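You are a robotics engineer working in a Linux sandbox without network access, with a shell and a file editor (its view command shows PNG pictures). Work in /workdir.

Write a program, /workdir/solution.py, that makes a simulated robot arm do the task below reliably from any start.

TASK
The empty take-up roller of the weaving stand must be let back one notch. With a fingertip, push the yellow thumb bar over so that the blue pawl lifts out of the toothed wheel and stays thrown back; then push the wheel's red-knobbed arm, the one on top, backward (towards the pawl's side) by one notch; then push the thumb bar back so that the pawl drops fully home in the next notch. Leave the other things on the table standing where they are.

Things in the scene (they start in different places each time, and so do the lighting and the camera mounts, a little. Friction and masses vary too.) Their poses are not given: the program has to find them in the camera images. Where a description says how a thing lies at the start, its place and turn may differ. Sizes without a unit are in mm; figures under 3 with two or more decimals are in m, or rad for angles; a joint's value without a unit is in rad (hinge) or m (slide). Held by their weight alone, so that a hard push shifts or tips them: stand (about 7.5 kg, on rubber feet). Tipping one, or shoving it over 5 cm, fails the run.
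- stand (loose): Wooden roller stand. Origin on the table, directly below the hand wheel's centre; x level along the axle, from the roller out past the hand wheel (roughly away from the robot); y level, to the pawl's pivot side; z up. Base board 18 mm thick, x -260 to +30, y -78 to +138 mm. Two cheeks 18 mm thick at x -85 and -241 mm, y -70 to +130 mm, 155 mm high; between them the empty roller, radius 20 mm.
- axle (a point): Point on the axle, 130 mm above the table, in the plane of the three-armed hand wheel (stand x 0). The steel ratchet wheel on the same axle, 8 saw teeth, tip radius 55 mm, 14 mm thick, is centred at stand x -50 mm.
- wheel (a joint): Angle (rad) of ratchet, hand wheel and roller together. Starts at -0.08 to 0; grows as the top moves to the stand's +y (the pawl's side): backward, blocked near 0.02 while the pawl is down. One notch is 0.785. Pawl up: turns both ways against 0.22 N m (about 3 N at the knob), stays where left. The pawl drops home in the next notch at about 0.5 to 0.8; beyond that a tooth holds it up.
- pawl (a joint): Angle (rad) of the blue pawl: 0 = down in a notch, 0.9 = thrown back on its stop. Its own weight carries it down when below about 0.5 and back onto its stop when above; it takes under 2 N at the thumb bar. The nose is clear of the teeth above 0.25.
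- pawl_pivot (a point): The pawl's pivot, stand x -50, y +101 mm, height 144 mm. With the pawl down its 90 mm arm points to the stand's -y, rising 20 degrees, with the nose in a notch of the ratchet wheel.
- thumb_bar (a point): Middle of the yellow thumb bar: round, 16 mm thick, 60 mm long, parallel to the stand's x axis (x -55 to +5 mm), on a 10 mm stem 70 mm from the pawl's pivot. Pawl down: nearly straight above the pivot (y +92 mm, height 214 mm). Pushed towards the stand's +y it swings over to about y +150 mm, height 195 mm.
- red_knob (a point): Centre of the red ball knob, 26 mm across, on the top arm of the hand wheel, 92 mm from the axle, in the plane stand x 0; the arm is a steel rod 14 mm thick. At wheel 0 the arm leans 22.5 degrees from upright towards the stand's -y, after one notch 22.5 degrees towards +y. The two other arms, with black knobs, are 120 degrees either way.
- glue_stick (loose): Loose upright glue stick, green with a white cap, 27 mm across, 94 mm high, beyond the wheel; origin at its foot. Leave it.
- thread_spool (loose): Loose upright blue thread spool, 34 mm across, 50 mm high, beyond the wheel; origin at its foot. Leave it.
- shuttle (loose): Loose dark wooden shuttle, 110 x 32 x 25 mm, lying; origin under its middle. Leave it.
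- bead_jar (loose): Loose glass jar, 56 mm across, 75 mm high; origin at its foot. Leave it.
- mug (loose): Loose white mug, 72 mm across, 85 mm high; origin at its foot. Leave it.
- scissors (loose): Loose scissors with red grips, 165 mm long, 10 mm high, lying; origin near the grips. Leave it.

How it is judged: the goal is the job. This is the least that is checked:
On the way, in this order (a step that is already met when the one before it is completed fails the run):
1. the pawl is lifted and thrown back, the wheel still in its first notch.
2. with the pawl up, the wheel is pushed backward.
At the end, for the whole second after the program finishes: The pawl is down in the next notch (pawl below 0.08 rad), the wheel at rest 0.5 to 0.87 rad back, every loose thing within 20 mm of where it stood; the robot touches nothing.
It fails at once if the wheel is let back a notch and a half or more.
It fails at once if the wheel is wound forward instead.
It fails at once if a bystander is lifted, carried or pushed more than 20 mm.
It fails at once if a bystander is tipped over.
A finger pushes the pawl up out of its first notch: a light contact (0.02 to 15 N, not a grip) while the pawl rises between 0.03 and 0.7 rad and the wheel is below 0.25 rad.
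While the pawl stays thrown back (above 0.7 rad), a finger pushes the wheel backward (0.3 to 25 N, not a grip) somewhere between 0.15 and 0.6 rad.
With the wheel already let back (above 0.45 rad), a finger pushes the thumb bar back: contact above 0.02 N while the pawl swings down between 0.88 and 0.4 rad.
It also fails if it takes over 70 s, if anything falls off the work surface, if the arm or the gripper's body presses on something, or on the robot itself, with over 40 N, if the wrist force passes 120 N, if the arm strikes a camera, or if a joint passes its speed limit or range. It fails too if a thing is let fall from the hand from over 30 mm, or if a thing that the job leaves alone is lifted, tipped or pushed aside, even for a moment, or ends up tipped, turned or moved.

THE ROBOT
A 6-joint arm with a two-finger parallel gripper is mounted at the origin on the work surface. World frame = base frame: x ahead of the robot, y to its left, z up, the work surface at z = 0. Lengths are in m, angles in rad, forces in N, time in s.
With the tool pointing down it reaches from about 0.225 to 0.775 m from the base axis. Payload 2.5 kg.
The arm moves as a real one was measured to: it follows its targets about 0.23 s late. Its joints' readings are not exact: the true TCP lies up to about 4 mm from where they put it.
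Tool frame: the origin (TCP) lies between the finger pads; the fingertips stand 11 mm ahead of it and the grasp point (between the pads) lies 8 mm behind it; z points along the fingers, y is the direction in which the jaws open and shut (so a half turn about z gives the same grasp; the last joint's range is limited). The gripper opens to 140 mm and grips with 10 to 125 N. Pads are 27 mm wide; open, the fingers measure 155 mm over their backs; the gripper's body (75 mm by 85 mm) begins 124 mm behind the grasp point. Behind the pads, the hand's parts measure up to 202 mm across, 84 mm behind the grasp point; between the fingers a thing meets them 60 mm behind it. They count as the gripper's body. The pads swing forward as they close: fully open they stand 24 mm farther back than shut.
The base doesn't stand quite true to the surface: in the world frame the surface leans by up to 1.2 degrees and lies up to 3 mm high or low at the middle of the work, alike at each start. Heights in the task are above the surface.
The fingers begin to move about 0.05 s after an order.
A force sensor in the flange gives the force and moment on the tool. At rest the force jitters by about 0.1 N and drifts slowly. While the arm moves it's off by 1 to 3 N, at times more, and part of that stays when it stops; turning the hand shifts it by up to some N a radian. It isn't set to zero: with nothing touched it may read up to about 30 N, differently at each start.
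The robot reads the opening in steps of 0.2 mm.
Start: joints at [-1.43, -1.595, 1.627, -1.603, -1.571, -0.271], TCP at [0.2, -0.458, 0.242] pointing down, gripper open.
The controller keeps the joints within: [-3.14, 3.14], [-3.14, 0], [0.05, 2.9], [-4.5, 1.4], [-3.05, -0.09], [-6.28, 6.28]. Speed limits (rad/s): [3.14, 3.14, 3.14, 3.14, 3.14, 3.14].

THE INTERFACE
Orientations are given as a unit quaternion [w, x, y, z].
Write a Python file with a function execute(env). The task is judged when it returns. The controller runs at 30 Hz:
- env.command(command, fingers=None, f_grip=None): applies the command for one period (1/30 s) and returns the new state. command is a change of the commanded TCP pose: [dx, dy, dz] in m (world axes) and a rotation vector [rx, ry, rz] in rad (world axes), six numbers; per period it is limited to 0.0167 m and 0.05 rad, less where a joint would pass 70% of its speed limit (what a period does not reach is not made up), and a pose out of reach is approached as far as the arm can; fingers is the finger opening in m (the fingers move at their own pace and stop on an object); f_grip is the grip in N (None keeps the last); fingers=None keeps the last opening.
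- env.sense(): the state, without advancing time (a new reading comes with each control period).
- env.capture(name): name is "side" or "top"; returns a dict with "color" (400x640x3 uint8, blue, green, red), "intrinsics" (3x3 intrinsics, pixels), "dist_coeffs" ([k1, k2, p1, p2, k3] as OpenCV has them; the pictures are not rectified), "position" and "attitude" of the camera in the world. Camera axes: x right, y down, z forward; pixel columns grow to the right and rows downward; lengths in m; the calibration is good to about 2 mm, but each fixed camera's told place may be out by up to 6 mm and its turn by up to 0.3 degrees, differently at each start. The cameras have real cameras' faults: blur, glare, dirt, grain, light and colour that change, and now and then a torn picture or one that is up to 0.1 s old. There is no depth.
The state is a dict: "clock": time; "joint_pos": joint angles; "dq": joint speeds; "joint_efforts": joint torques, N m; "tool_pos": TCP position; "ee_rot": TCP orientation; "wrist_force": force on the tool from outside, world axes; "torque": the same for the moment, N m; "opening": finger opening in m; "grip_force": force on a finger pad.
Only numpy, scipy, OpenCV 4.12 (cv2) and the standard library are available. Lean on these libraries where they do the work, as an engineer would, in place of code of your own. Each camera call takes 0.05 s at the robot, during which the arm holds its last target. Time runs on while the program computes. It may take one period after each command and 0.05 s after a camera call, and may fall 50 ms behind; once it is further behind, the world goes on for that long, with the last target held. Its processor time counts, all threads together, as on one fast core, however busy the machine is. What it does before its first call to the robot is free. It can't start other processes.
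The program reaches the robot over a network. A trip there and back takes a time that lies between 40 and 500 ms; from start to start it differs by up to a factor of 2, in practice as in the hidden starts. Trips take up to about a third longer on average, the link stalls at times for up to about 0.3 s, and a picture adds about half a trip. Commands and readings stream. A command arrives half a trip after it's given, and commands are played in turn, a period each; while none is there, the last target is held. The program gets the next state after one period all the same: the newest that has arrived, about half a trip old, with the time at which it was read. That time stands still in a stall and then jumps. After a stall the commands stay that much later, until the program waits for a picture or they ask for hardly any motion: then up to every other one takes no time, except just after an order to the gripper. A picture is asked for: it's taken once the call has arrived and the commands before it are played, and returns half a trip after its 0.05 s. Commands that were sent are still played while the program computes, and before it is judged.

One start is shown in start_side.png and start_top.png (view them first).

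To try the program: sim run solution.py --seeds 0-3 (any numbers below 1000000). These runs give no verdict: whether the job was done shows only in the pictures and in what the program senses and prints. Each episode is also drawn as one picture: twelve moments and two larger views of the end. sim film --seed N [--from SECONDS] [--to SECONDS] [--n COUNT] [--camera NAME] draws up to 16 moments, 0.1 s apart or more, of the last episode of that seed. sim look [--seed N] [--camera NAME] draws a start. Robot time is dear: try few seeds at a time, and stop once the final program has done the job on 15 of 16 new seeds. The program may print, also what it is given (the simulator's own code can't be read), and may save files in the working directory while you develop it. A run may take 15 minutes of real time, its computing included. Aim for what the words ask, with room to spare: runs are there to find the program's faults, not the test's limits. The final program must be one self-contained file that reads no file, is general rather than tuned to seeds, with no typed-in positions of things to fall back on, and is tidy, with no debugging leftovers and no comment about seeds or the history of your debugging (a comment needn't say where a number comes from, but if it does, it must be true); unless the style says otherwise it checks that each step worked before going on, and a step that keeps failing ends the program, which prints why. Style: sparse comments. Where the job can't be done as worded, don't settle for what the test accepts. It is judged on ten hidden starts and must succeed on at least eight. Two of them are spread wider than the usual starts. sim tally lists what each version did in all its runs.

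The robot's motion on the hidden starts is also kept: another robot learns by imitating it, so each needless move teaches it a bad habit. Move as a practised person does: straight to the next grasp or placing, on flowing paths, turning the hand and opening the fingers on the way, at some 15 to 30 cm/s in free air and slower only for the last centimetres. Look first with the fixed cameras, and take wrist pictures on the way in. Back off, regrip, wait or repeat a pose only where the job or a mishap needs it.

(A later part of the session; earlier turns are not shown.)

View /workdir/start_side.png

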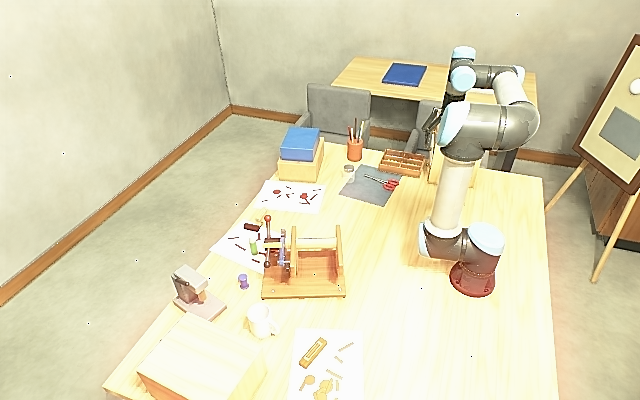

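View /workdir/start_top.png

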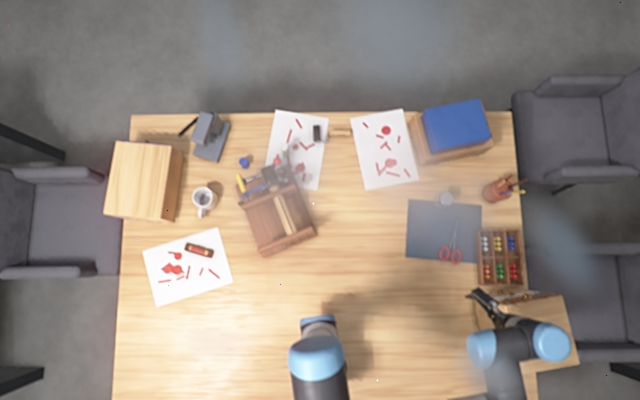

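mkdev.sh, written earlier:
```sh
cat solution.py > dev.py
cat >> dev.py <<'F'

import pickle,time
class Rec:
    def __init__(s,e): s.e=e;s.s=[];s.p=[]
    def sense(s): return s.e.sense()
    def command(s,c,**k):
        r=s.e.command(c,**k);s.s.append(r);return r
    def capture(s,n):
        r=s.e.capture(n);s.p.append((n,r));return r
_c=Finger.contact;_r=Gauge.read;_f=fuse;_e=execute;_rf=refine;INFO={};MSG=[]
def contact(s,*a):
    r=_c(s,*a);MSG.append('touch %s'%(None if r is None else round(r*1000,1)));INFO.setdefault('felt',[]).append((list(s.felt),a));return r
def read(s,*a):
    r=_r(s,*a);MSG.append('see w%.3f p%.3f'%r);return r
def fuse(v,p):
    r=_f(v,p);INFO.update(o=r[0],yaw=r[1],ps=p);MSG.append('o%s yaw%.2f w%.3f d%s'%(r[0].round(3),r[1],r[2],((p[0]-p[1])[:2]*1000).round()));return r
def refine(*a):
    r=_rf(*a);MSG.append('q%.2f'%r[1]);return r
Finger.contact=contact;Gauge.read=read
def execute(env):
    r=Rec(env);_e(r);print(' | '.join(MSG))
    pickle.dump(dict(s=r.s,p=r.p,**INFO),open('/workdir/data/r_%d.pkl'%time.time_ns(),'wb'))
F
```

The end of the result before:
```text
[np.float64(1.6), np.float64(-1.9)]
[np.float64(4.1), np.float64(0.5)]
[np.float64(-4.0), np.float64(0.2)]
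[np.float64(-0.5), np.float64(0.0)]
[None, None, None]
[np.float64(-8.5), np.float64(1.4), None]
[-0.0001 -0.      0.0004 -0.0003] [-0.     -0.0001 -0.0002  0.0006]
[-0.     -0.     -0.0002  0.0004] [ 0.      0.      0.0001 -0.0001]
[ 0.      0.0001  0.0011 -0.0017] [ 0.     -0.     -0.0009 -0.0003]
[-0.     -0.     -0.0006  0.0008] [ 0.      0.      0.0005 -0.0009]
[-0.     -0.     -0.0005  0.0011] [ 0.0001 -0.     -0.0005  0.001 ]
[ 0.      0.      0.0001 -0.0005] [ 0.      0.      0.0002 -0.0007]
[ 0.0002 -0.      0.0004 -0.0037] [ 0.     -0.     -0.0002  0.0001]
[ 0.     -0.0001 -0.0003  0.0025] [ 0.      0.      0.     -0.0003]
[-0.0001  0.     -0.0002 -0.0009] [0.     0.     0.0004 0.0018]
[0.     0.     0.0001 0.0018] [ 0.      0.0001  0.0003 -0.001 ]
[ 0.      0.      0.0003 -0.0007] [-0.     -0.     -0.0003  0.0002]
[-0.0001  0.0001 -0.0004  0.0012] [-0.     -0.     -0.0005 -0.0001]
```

```bash
cd /workdir; sed -i "s/^    r=_c(s,\*a);MSG.*/    r=_c(s,*a);MSG.append('touch %s'%(None if r is None else round(r*1000,1)));return r/" mkdev.sh; sh mkdev.sh
cat dev.py - > inj1.py <<'E'
_f2=fuse
def fuse(v,p):
    o,y,w=_f2(v,p);return o+turn_z(y)@[.008,-.012,.006],y,w
GIVE=-0.009
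E
sim run inj1.py --seeds 4-4; sim run dev.py --seeds 100-103 | grep -v drawn; python3 plot.py 4
```

View /workdir/pics/f.png

```bash
cd /workdir; sed -n '1,55p;205,500p' solution.py
```

```text
seed 4: ran (17.34 s, 0.66 s of it while the program computed)
  peaks (forces smoothed over 0.04 s; joint_speed as a share of its limit): {'wrist_N': 7.14, 'joint_speed': 0.19}
  printed:
    Done: wheel at 0.64 rad, pawl at -0.01 rad
    q0.28 | q0.60 | o[ 0.609 -0.089 -0.002] yaw-0.31 w-0.037 d[4. 9.] | touch None | touch None | touch None | touch None | touch None | touch None | touch None | touch None | touch 11.1 | see w-0.044 p0.874 | touch 6.4 | see w0.543 p0.876 | see w0.546 p0.874 | touch None | touch None | touch None | touch None | touch None | touch None | touch None | touch None | touch None | touch -3.7 | see w0.636 p0.876 | see w0.635 p-0.010
seed 4 drawn, picture: /workdir/pics/film_21_4.png
1 run
seed 100: ran (14.49 s, 0.55 s of it while the program computed)
  peaks (forces smoothed over 0.04 s; joint_speed as a share of its limit): {'wrist_N': 8.25, 'joint_speed': 0.23}
  printed:
    Done: wheel at 0.66 rad, pawl at -0.01 rad
    q0.46 | q0.63 | o[ 0.479  0.061 -0.002] yaw-0.49 w0.000 d[3. 8.] | touch None | touch 4.1 | see w0.014 p0.889 | touch 2.0 | see w0.659 p0.896 | see w0.664 p-0.006
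seed 101: ran (14.72 s, 0.53 s of it while the program computed)
  peaks (forces smoothed over 0.04 s; joint_speed as a share of its limit): {'wrist_N': 6.3, 'joint_speed': 0.2}
  printed:
    Done: wheel at 0.71 rad, pawl at 0.00 rad
    q0.45 | q0.62 | o[ 0.585 -0.065  0.001] yaw0.07 w-0.058 d[ 2. -4.] | touch None | touch None | touch 5.1 | see w-0.059 p0.868 | touch 0.9 | see w0.703 p0.896 | see w0.711 p0.001
seed 102: ran (14.62 s, 0.57 s of it while the program computed)
  peaks (forces smoothed over 0.04 s; joint_speed as a share of its limit): {'wrist_N': 7.28, 'joint_speed': 0.19}
  printed:
    Done: wheel at 0.66 rad, pawl at 0.00 rad
    q0.48 | q0.59 | o[ 0.552 -0.119  0.003] yaw-0.68 w-0.020 d[ -5. -12.] | touch 0.0 | see w-0.003 p0.944 | touch 0.0 | see w0.658 p0.950 | see w0.662 p0.003
seed 103: ran (13.98 s, 0.47 s of it while the program computed)
  peaks (forces smoothed over 0.04 s; joint_speed as a share of its limit): {'wrist_N': 4.4, 'joint_speed': 0.19}
  printed:
    Done: wheel at 0.68 rad, pawl at -0.00 rad
    q0.47 | q0.62 | o[ 0.577 -0.17   0.001] yaw-0.11 w-0.016 d[-4. -4.] | touch -4.5 | see w-0.026 p0.871 | touch -0.7 | see w0.693 p0.877 | see w0.685 p-0.003
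4 run
```

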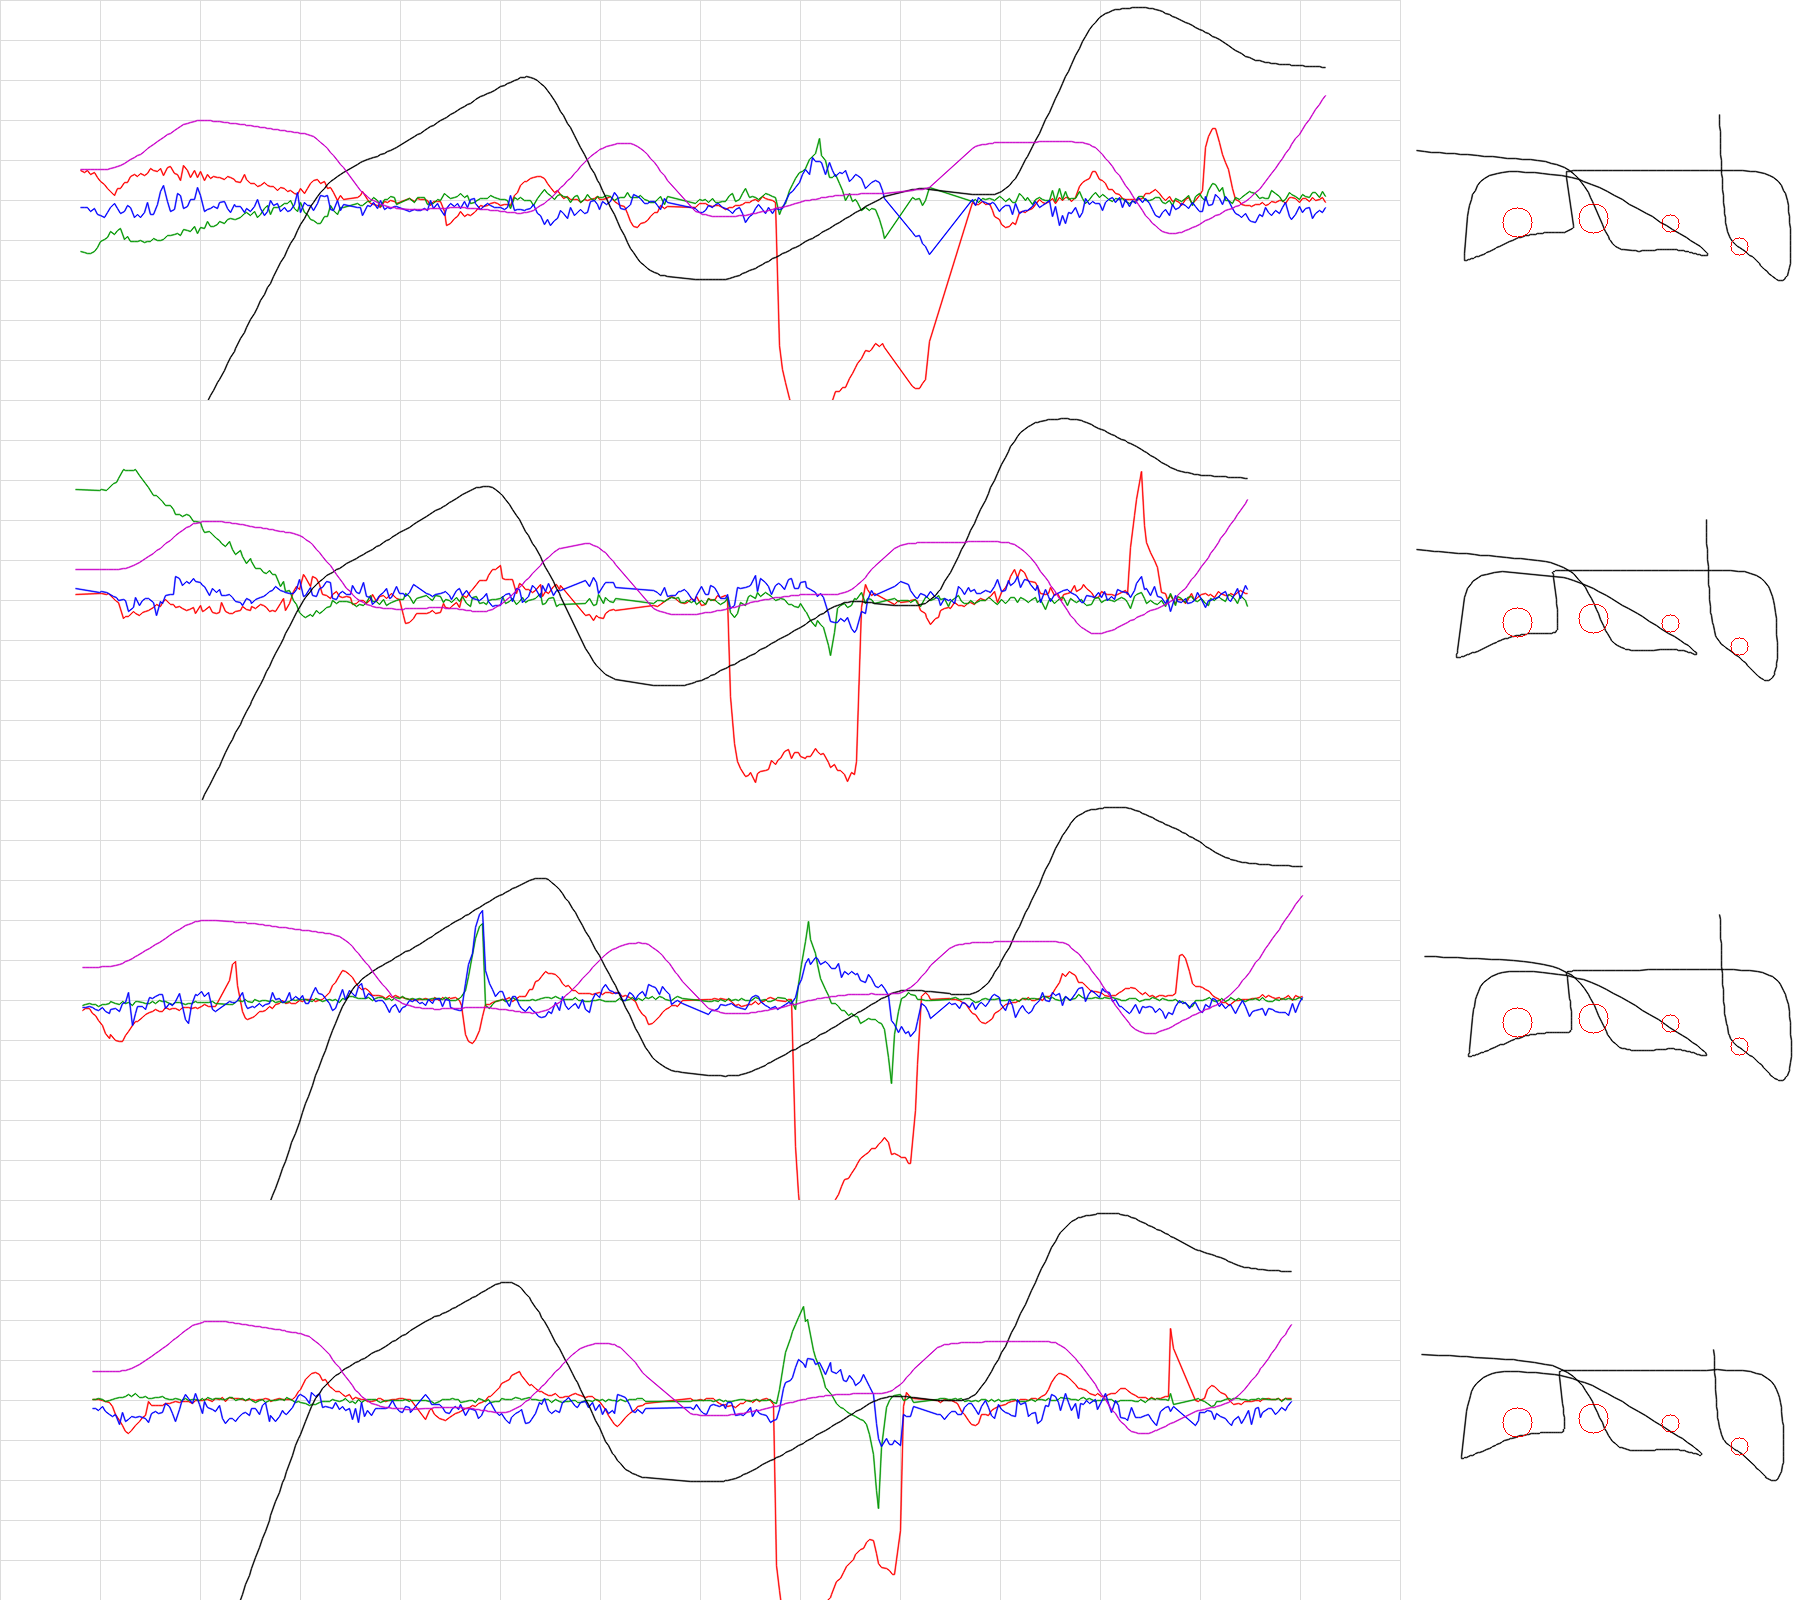

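```text
"""Lets the take-up roller back one notch.

A model of the stand is fitted to both cameras. The back of one finger of the shut hand
pushes each lever along its arc; the wrist torque shows where contact begins, which takes
out the cameras' error along the push. The side camera checks every step.
"""
from collections import Counter, deque

import cv2
import numpy as np
from scipy.integrate import cumulative_trapezoid
from scipy.spatial.transform import Rotation

cv2.setNumThreads(1)

# Stand geometry, in the stand's frame.
AXLE = np.array([0.0, 0.0, 0.130])
PIVOT = np.array([-0.050, 0.101, 0.144])
MIDDLE = np.array([-0.100, 0.030, 0.140])
KNOB_ARM, KNOB_RADIUS, KNOB_LEAN = 0.092, 0.013, -np.pi / 8
BAR_ARM, BAR_RADIUS, BAR_LEAN = 0.070, 0.008, -0.129
PAWL_STOP, PAWL_TIPS = 0.9, 0.5

WHEEL_GOAL, WHEEL_GOOD = 0.68, (0.56, 0.78)
PAWL_HOME, PAWL_THROWN = 0.08, 0.7

RATE = 30
TIP_AHEAD = 0.011
FINGER_BACK = 0.010  # from the TCP to the back of a shut finger
TIP_LEVER = 0.22  # from the force sensor to the fingertip
HAND_MASS = 0.89  # apparent, at the fingertip
BAR_X = -0.008  # on the thumb bar, clear of the rising pawl
CLEAR_Z = 0.258
FAST, HOP, DESCEND, PUSH = 0.28, 0.22, 0.15, 0.06
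GIVE = 0.005  # of the wheel's push, lost to the finger's give and the rounded stop
RETRY_REACH = 0.006  # each repeat of a push goes this much further
BUMP_FORCE = 22.0
TRIES = 3

# Surfaces that get a colour of their own, with a rough guess of it (BGR).
PAINT = dict(table=(140, 185, 220), board=(70, 100, 150), board_x=(50, 75, 115), board_y=(50, 75, 115),
             cheek=(90, 125, 180), cheek_x=(60, 90, 135), cheek_y=(60, 90, 135), roller=(135, 185, 220),
             hub=(45, 45, 45), ratchet=(100, 100, 105), spoke=(80, 80, 85), black=(40, 40, 40),
             red=(50, 45, 215), yellow=(80, 215, 235), blue=(170, 100, 65))
LABEL = {name: i for i, name in enumerate(PAINT)}
RING = np.array([[np.cos(a), np.sin(a)] for a in np.arange(12) * np.pi / 6])


class Failure(Exception):
    pass


class Bump(Exception):
    pass

            template = contrast(cv2.remap(drawn, grid - corner, None, cv2.INTER_LINEAR))
            match = cv2.matchTemplate(seen, template, cv2.TM_CCORR) / (template ** 2).sum()
            score[k] += cv2.dilate(match, np.ones((3, 3)))
    k, i, j = np.unravel_index(score.argmax(), score.shape)
    return pose_at(np.array([xs[i], ys[j]]), yaws[k])


class Fit:
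    """Compares renderings of the stand with a window of a picture."""

    def __init__(self, view, poses, blur):
        self.view, self.blur = view, blur
        pixels = np.vstack([p for pose in poses for _, p in view.outlines(pose)])
        self.corner = np.floor(pixels.min(0)) - 6
        self.size = tuple(int(n) + 7 for n in pixels.max(0) - self.corner)
        covered = np.max([view.labels(pose, self.corner, self.size, 1) for pose in poses], 0)
        self.near = cv2.dilate(covered, np.ones((7, 7))) > 0
        self.seen = self.window(view)

    def window(self, view):
        return self.filtered(view.crop(self.corner, self.size), self.blur - 0.3)

    def filtered(self, image, blur):
        return band_pass(image, blur, 3 * self.blur + 1)[self.near]

    def paint(self, pose):
        """Least-squares colours of the surfaces, held lightly to their guesses."""
        labels = self.view.labels(pose, self.corner, self.size, 4)
        cover = np.stack([cv2.resize(cv2.compare(labels, i, cv2.CMP_EQ), self.size, interpolation=cv2.INTER_AREA)
                          for i in range(len(PAINT))], -1)
        basis = self.filtered(cover.astype(np.float32) / 255, self.blur)
        guess = np.array(list(PAINT.values()), float)
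        guess *= np.clip(np.sum(basis @ guess * self.seen) / np.sum((basis @ guess) ** 2), 0.3, 1.2)
        colours = guess + np.linalg.solve(basis.T @ basis + 0.5 * np.eye(len(PAINT)), basis.T @ (self.seen - basis @ guess))
        self.colours = colours + 128 - (colours.max(0) + colours.min(0)) / 2

    def residual(self, pose):
        drawn = self.view.render(pose, self.corner, self.size, self.colours)
        return (self.filtered(drawn, self.blur) - self.seen) @ OPPONENT.T


def refine(view, pose):
    """Robust Gauss-Newton fit of x, y, yaw and wheel; also returns the share of the picture explained."""
    steps = np.eye(5)[:4] * [0.002, 0.002, 0.015, 0.03, 0]
    for blur, rounds in ((2.0, 3), (1.0, 4)):
        fit = Fit(view, [pose], blur)
        for n in range(rounds):
            if n % 2 == 0:
                fit.paint(pose)
            r = fit.residual(pose)
            error = (r ** 2).sum(1, keepdims=True)
            weight = 1 / np.sqrt(1 + error / (6 * np.median(error) + 1e-3))
            J = np.stack([((fit.residual(pose + s) - fit.residual(pose - s)) * weight / 2).ravel() for s in steps], 1)
            pose = pose - np.clip(1.3 * np.linalg.lstsq(J, (r * weight).ravel(), rcond=None)[0], -3, 3) @ steps
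            pose[3] = np.clip(pose[3], -0.1, 0.02)
    return pose, 1 - (fit.residual(pose) ** 2).sum() / ((fit.seen @ OPPONENT.T) ** 2).sum()


def locate_stand(env):
    """Returns the side and top views and the stand's pose in each."""
    for _ in range(TRIES + 1):
        views = [View(env.capture(name)) for name in ("side", "top")]
        guess = search_stand(views)
        poses, shares = zip(*(refine(view, guess) for view in views))
        gap = poses[0] - poses[1]
        if min(shares) > 0.12 and sum(shares) > 0.55 and np.hypot(*gap[:2]) < 0.03 and abs(gap[2]) < 0.06:
            return views, poses
    raise Failure("the stand was not found in both cameras")


def fuse(views, poses):
    """Origin, yaw and wheel angle that best suit both lines of sight and the table's height."""
    mark = (knob_at(0) + bar_at(0)) / 2
    weight = np.diag([0.0, 0.0, 1.0])
    total = weight @ mark
    for view, pose in zip(views, poses):
        point = turn_z(pose[2]) @ mark + [pose[0], pose[1], 0]
        ray = (point - view.eye) / np.linalg.norm(point - view.eye)
        across = np.eye(3) - np.outer(ray, ray)
        weight, total = weight + across, total + across @ point
    yaw, wheel = np.mean(poses, 0)[2:4]
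    return np.linalg.solve(weight, total) - turn_z(yaw) @ mark, yaw, np.clip(wheel, -0.08, 0)


class Gauge:
    """Reads the wheel's and the pawl's angles from later pictures of one camera."""
    WHEELS, PAWLS = np.arange(-0.16, 1.2, 0.04), np.arange(-0.09, 1.0, 0.045)

    def __init__(self, view, pose):
        self.place = pose[:3]
        self.fit = Fit(view, [pose] + [self.pose(a, min(a, PAWL_STOP)) for a in (0.3, 0.6, 0.9, 1.1)], 1.0)
        self.fit.paint(pose)
        self.clutter = self.fit.residual(pose)
        self.scale = 0.5 * np.mean(((self.fit.seen @ OPPONENT.T) ** 2).sum(1))

    def pose(self, wheel, pawl):
        return np.array([*self.place, wheel, pawl])

    def cost(self, wheel, pawl):
        # A pixel may show the model alone or the model plus what the first picture had there.
        r = self.fit.residual(self.pose(wheel, pawl))
        error = np.minimum((r ** 2).sum(1), ((r - self.clutter) ** 2).sum(1))
        return np.log1p(error / self.scale).sum()

    @staticmethod
    def lowest(cost, angles):
        k = 2 * np.argmin([cost(a) for a in angles[::2]])
        near = angles[max(k - 2, 0):k + 3]
        costs = np.array([cost(a) for a in near])
        k = np.clip(costs.argmin(), 1, len(near) - 2)
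        a, b, c = costs[k - 1:k + 2]
        return near[k] + (near[1] - near[0]) * np.clip((a - c) / (2 * max(a - 2 * b + c, 1e-9)), -1, 1)

    def read(self, view, wheel):
        self.fit.seen = self.fit.window(view)
        pawl = self.lowest(lambda a: self.cost(wheel, a), self.PAWLS)
        return self.lowest(lambda a: self.cost(a, pawl), self.WHEELS), pawl


class Finger:
    """Streams the fingertip along paths in the stand's frame, with the corners rounded."""
    BLEND = np.hanning(11)[1:-1] / np.hanning(11).sum()

    def __init__(self, env, origin, yaw):
        self.env, self.origin, self.axes = env, origin + [0, 0, TIP_AHEAD], turn_z(yaw)
        state = env.sense()
        tool_x = Rotation.from_quat(np.roll(state["ee_rot"], -1)).apply([1, 0, 0])
        heading = np.arctan2(tool_x[1], tool_x[0])
        # The fourth coordinate is the hand's turn from jaws along the stand's y.
        self.sent = np.array([*self.tip(state), (heading - yaw + 0.75 * np.pi) % np.pi - 0.75 * np.pi])
        self.recent = deque([self.sent] * len(self.BLEND), len(self.BLEND))
        self.forces = deque([state["wrist_force"]], RATE)
        self.clock = state["clock"]
        self.felt = []

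    def tip(self, state):
        return (state["tool_pos"] - self.origin) @ self.axes

    @property
    def at(self):
        return self.recent[-1][:3]

    def step(self, point, guarded):
        self.recent.append(point)
        change = self.BLEND @ np.array(self.recent) - self.sent
        self.sent = self.sent + change
        state = self.env.command([*(self.axes @ change[:3]), 0, 0, change[3]], fingers=0.0, f_grip=20)
        if state["clock"] > self.clock:
            self.clock = state["clock"]
            self.felt.append((self.clock, self.tip(state)[1], state["torque"] @ self.axes[:, 0] / TIP_LEVER))
            self.forces.append(state["wrist_force"])
        if guarded and np.linalg.norm(state["wrist_force"] - np.median(self.forces, 0)) > BUMP_FORCE:
            raise Bump

    def move(self, points, speed, guarded=True):
        """Runs through the points and leaves the hand moving, so that the next path flows on."""
        path = np.vstack([self.at, points])
        along = np.r_[0, np.cumsum(np.linalg.norm(np.diff(path, axis=0), axis=1))]
        turn = self.recent[-1][3]
        count = max(1, round(RATE * max(along[-1] / speed, abs(turn) / 1.2)))
        for share in np.arange(1, count + 1) / count:
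            point = [np.interp(share * along[-1], along, column) for column in path.T]
            self.step(np.array([*point, turn * (1 - share)]), guarded)

    def hold(self, periods=len(BLEND) - 1, guarded=True):
        for _ in range(periods):
            self.step(self.recent[-1], guarded)

    def reach(self, point, shy=0.0):
        """Goes over the levers and down to the point, starting the descent `shy` off it in y."""
        above = np.array([point[0], point[1] + shy, max(CLEAR_Z, point[2])])
        way = above - self.at
        way[2] = 0
        if np.linalg.norm(way) > 0.25:
            self.move([above - 0.65 * way + [0, 0, 0.025], above + [0, 0, 0.005]], FAST)
        else:
            if self.at[2] < CLEAR_Z - 0.005:
                self.move([*self.at[:2], CLEAR_Z], HOP)
            self.move(above, HOP)
        self.move(point, DESCEND)

    def back_away(self):
        tip = self.tip(self.env.sense())
        self.recent.extend([self.sent] * len(self.BLEND))
        back = tip - self.sent[:3]
        self.move(tip + 0.01 * back / (np.linalg.norm(back) + 1e-6), HOP, guarded=False)
        self.move([*self.at[:2], max(self.at[2], CLEAR_Z + 0.04)], DESCEND, guarded=False)
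        self.hold(guarded=False)

    def contact(self, expected, side, least):
        """How far from the expected y the push met a sudden resistance; None if it met none."""
        if len(self.felt) < 9:
            return None
        t, y, force = np.array(self.felt).T
        acceleration = 2 * np.diff(np.diff(y) / np.diff(t)) / (t[2:] - t[:-2])
        resist = -side * (force[1:-1] + HAND_MASS * acceleration)
        rise = np.correlate(resist, [-1 / 4] * 4 + [1 / 3] * 3)
        before, after = y[4:-4] - expected, y[5:-3] - expected
        offsets = np.clip(0, np.minimum(before, after), np.maximum(before, after))
        rise[np.abs(offsets) > 0.022] = 0
        return offsets[rise.argmax()] if rise.max() > least else None


def push_path(centre_at, pivot, radius, angles, x, depth, gain=1.0):
    """Fingertip path that turns a round lever end through the angles without rubbing on it.

    The tip ends `depth` below the lever end's centre. The rubbery finger would jam the
    lever if it rose more slowly than the point it touches; a gain above 1 guards against that.
    """
    side = np.sign(angles[-1] - angles[0])
    centres = np.array([centre_at(a) for a in angles])
    touch = centres[:, 1] - side * radius
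    rise = gain * cumulative_trapezoid(pivot[1] - touch, angles, initial=0)
    return np.c_[np.full(len(angles), x), touch - side * FINGER_BACK, centres[-1, 2] - depth + rise - rise[-1]]


class Job:
    """Each step returns the wheel and pawl angles it should have left behind."""

    def __init__(self, env):
        self.env = env
        views, poses = locate_stand(env)
        origin, yaw, self.wheel = fuse(views, poses)
        self.pawl = 0.0
        self.gauge = Gauge(views[0], poses[0])
        self.finger = Finger(env, origin, yaw)
        self.shift = np.zeros(3)  # of the levers, as felt, from where the cameras put them

    def push(self, path, least, further):
        """Follows the path, moving its end by however early or late the lever was met."""
        side = np.sign(path[-1, 1] - path[0, 1])
        self.finger.felt.clear()
        self.finger.move(path[:-2] + self.shift, PUSH)
        for _ in range(RATE // 2):
            offset = self.finger.contact(path[0, 1] + self.shift[1], side, least)
            if offset is not None:
                self.shift[1] += offset
                break
            self.finger.hold(1)
        self.finger.move(path[-1] + self.shift + [0, side * further, 0], PUSH)
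        self.finger.move(self.finger.at + [0, -side * 0.003, 0.007], PUSH)

    def wheel_path(self):
        """Lead-in point and path that take the wheel to its goal."""
        side = np.sign(WHEEL_GOAL - self.wheel)
        path = push_path(knob_at, AXLE, KNOB_RADIUS, np.linspace(self.wheel, WHEEL_GOAL, 11), 0.0, 0.013)
        return path[0] - [0, side * 0.022, 0.008], path, side

    def throw_pawl(self, further):
        path = push_path(bar_at, PIVOT, BAR_RADIUS, np.linspace(0, 0.74, 11), BAR_X, 0.017)
        self.finger.reach(path[0] + self.shift - [0, 0.030, 0], -0.025)
        self.push(path, 0.3, further)
        self.finger.move([0, knob_at(self.wheel)[1] + self.shift[1] + 0.045, CLEAR_Z], HOP)
        self.finger.reach(self.wheel_path()[0] + self.shift, 0.004)
        return self.wheel, PAWL_STOP

    def turn_wheel(self, further):
        lead_in, path, side = self.wheel_path()
        if np.linalg.norm(self.finger.at - lead_in - self.shift) > 0.012:
            self.finger.reach(lead_in + self.shift)
        self.push(path, 1.2, GIVE + further)
        self.finger.move([0, self.finger.at[1] - side * 0.006, CLEAR_Z], DESCEND)
        return WHEEL_GOAL, self.pawl

    def drop_pawl(self, further):
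        path = push_path(bar_at, PIVOT, BAR_RADIUS, np.linspace(1.05, 0.3, 11), BAR_X, 0.013, 1.2) + self.shift
        path[-1, 1] -= further
        self.finger.reach(path[0] + [0, 0.012, 0])
        self.finger.move(path, 1.3 * PUSH)
        self.finger.move([BAR_X, path[-1, 1] - 0.005, CLEAR_Z + 0.07], DESCEND)
        return self.wheel, 0.0

    def check(self, wheel, pawl):
        """Measures both angles; a surprise gets a second picture, as the first may be torn or old."""
        for _ in range(2):
            self.wheel, self.pawl = self.gauge.read(View(self.env.capture("side")), wheel)
            if abs(self.wheel - wheel) < 0.09 and abs(self.pawl - pawl) < (0.2 if pawl > PAWL_TIPS else PAWL_HOME):
                return

    def next_step(self):
        if self.wheel < 0.25 and self.pawl < PAWL_THROWN:
            return self.throw_pawl
        if not WHEEL_GOOD[0] < self.wheel < WHEEL_GOOD[1]:
            return self.turn_wheel
        if self.pawl > PAWL_TIPS:
            return self.drop_pawl
        if self.pawl > PAWL_HOME:
            raise Failure(f"the pawl is not fully home (pawl {self.pawl:.2f}, wheel {self.wheel:.2f} rad)")
        return None

    def run(self):
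        tries = Counter()
        while step := self.next_step():
            tries[step] += 1
            if tries[step] > TRIES:
                raise Failure(f"{step.__name__} keeps failing (wheel {self.wheel:.2f}, pawl {self.pawl:.2f} rad)")
```

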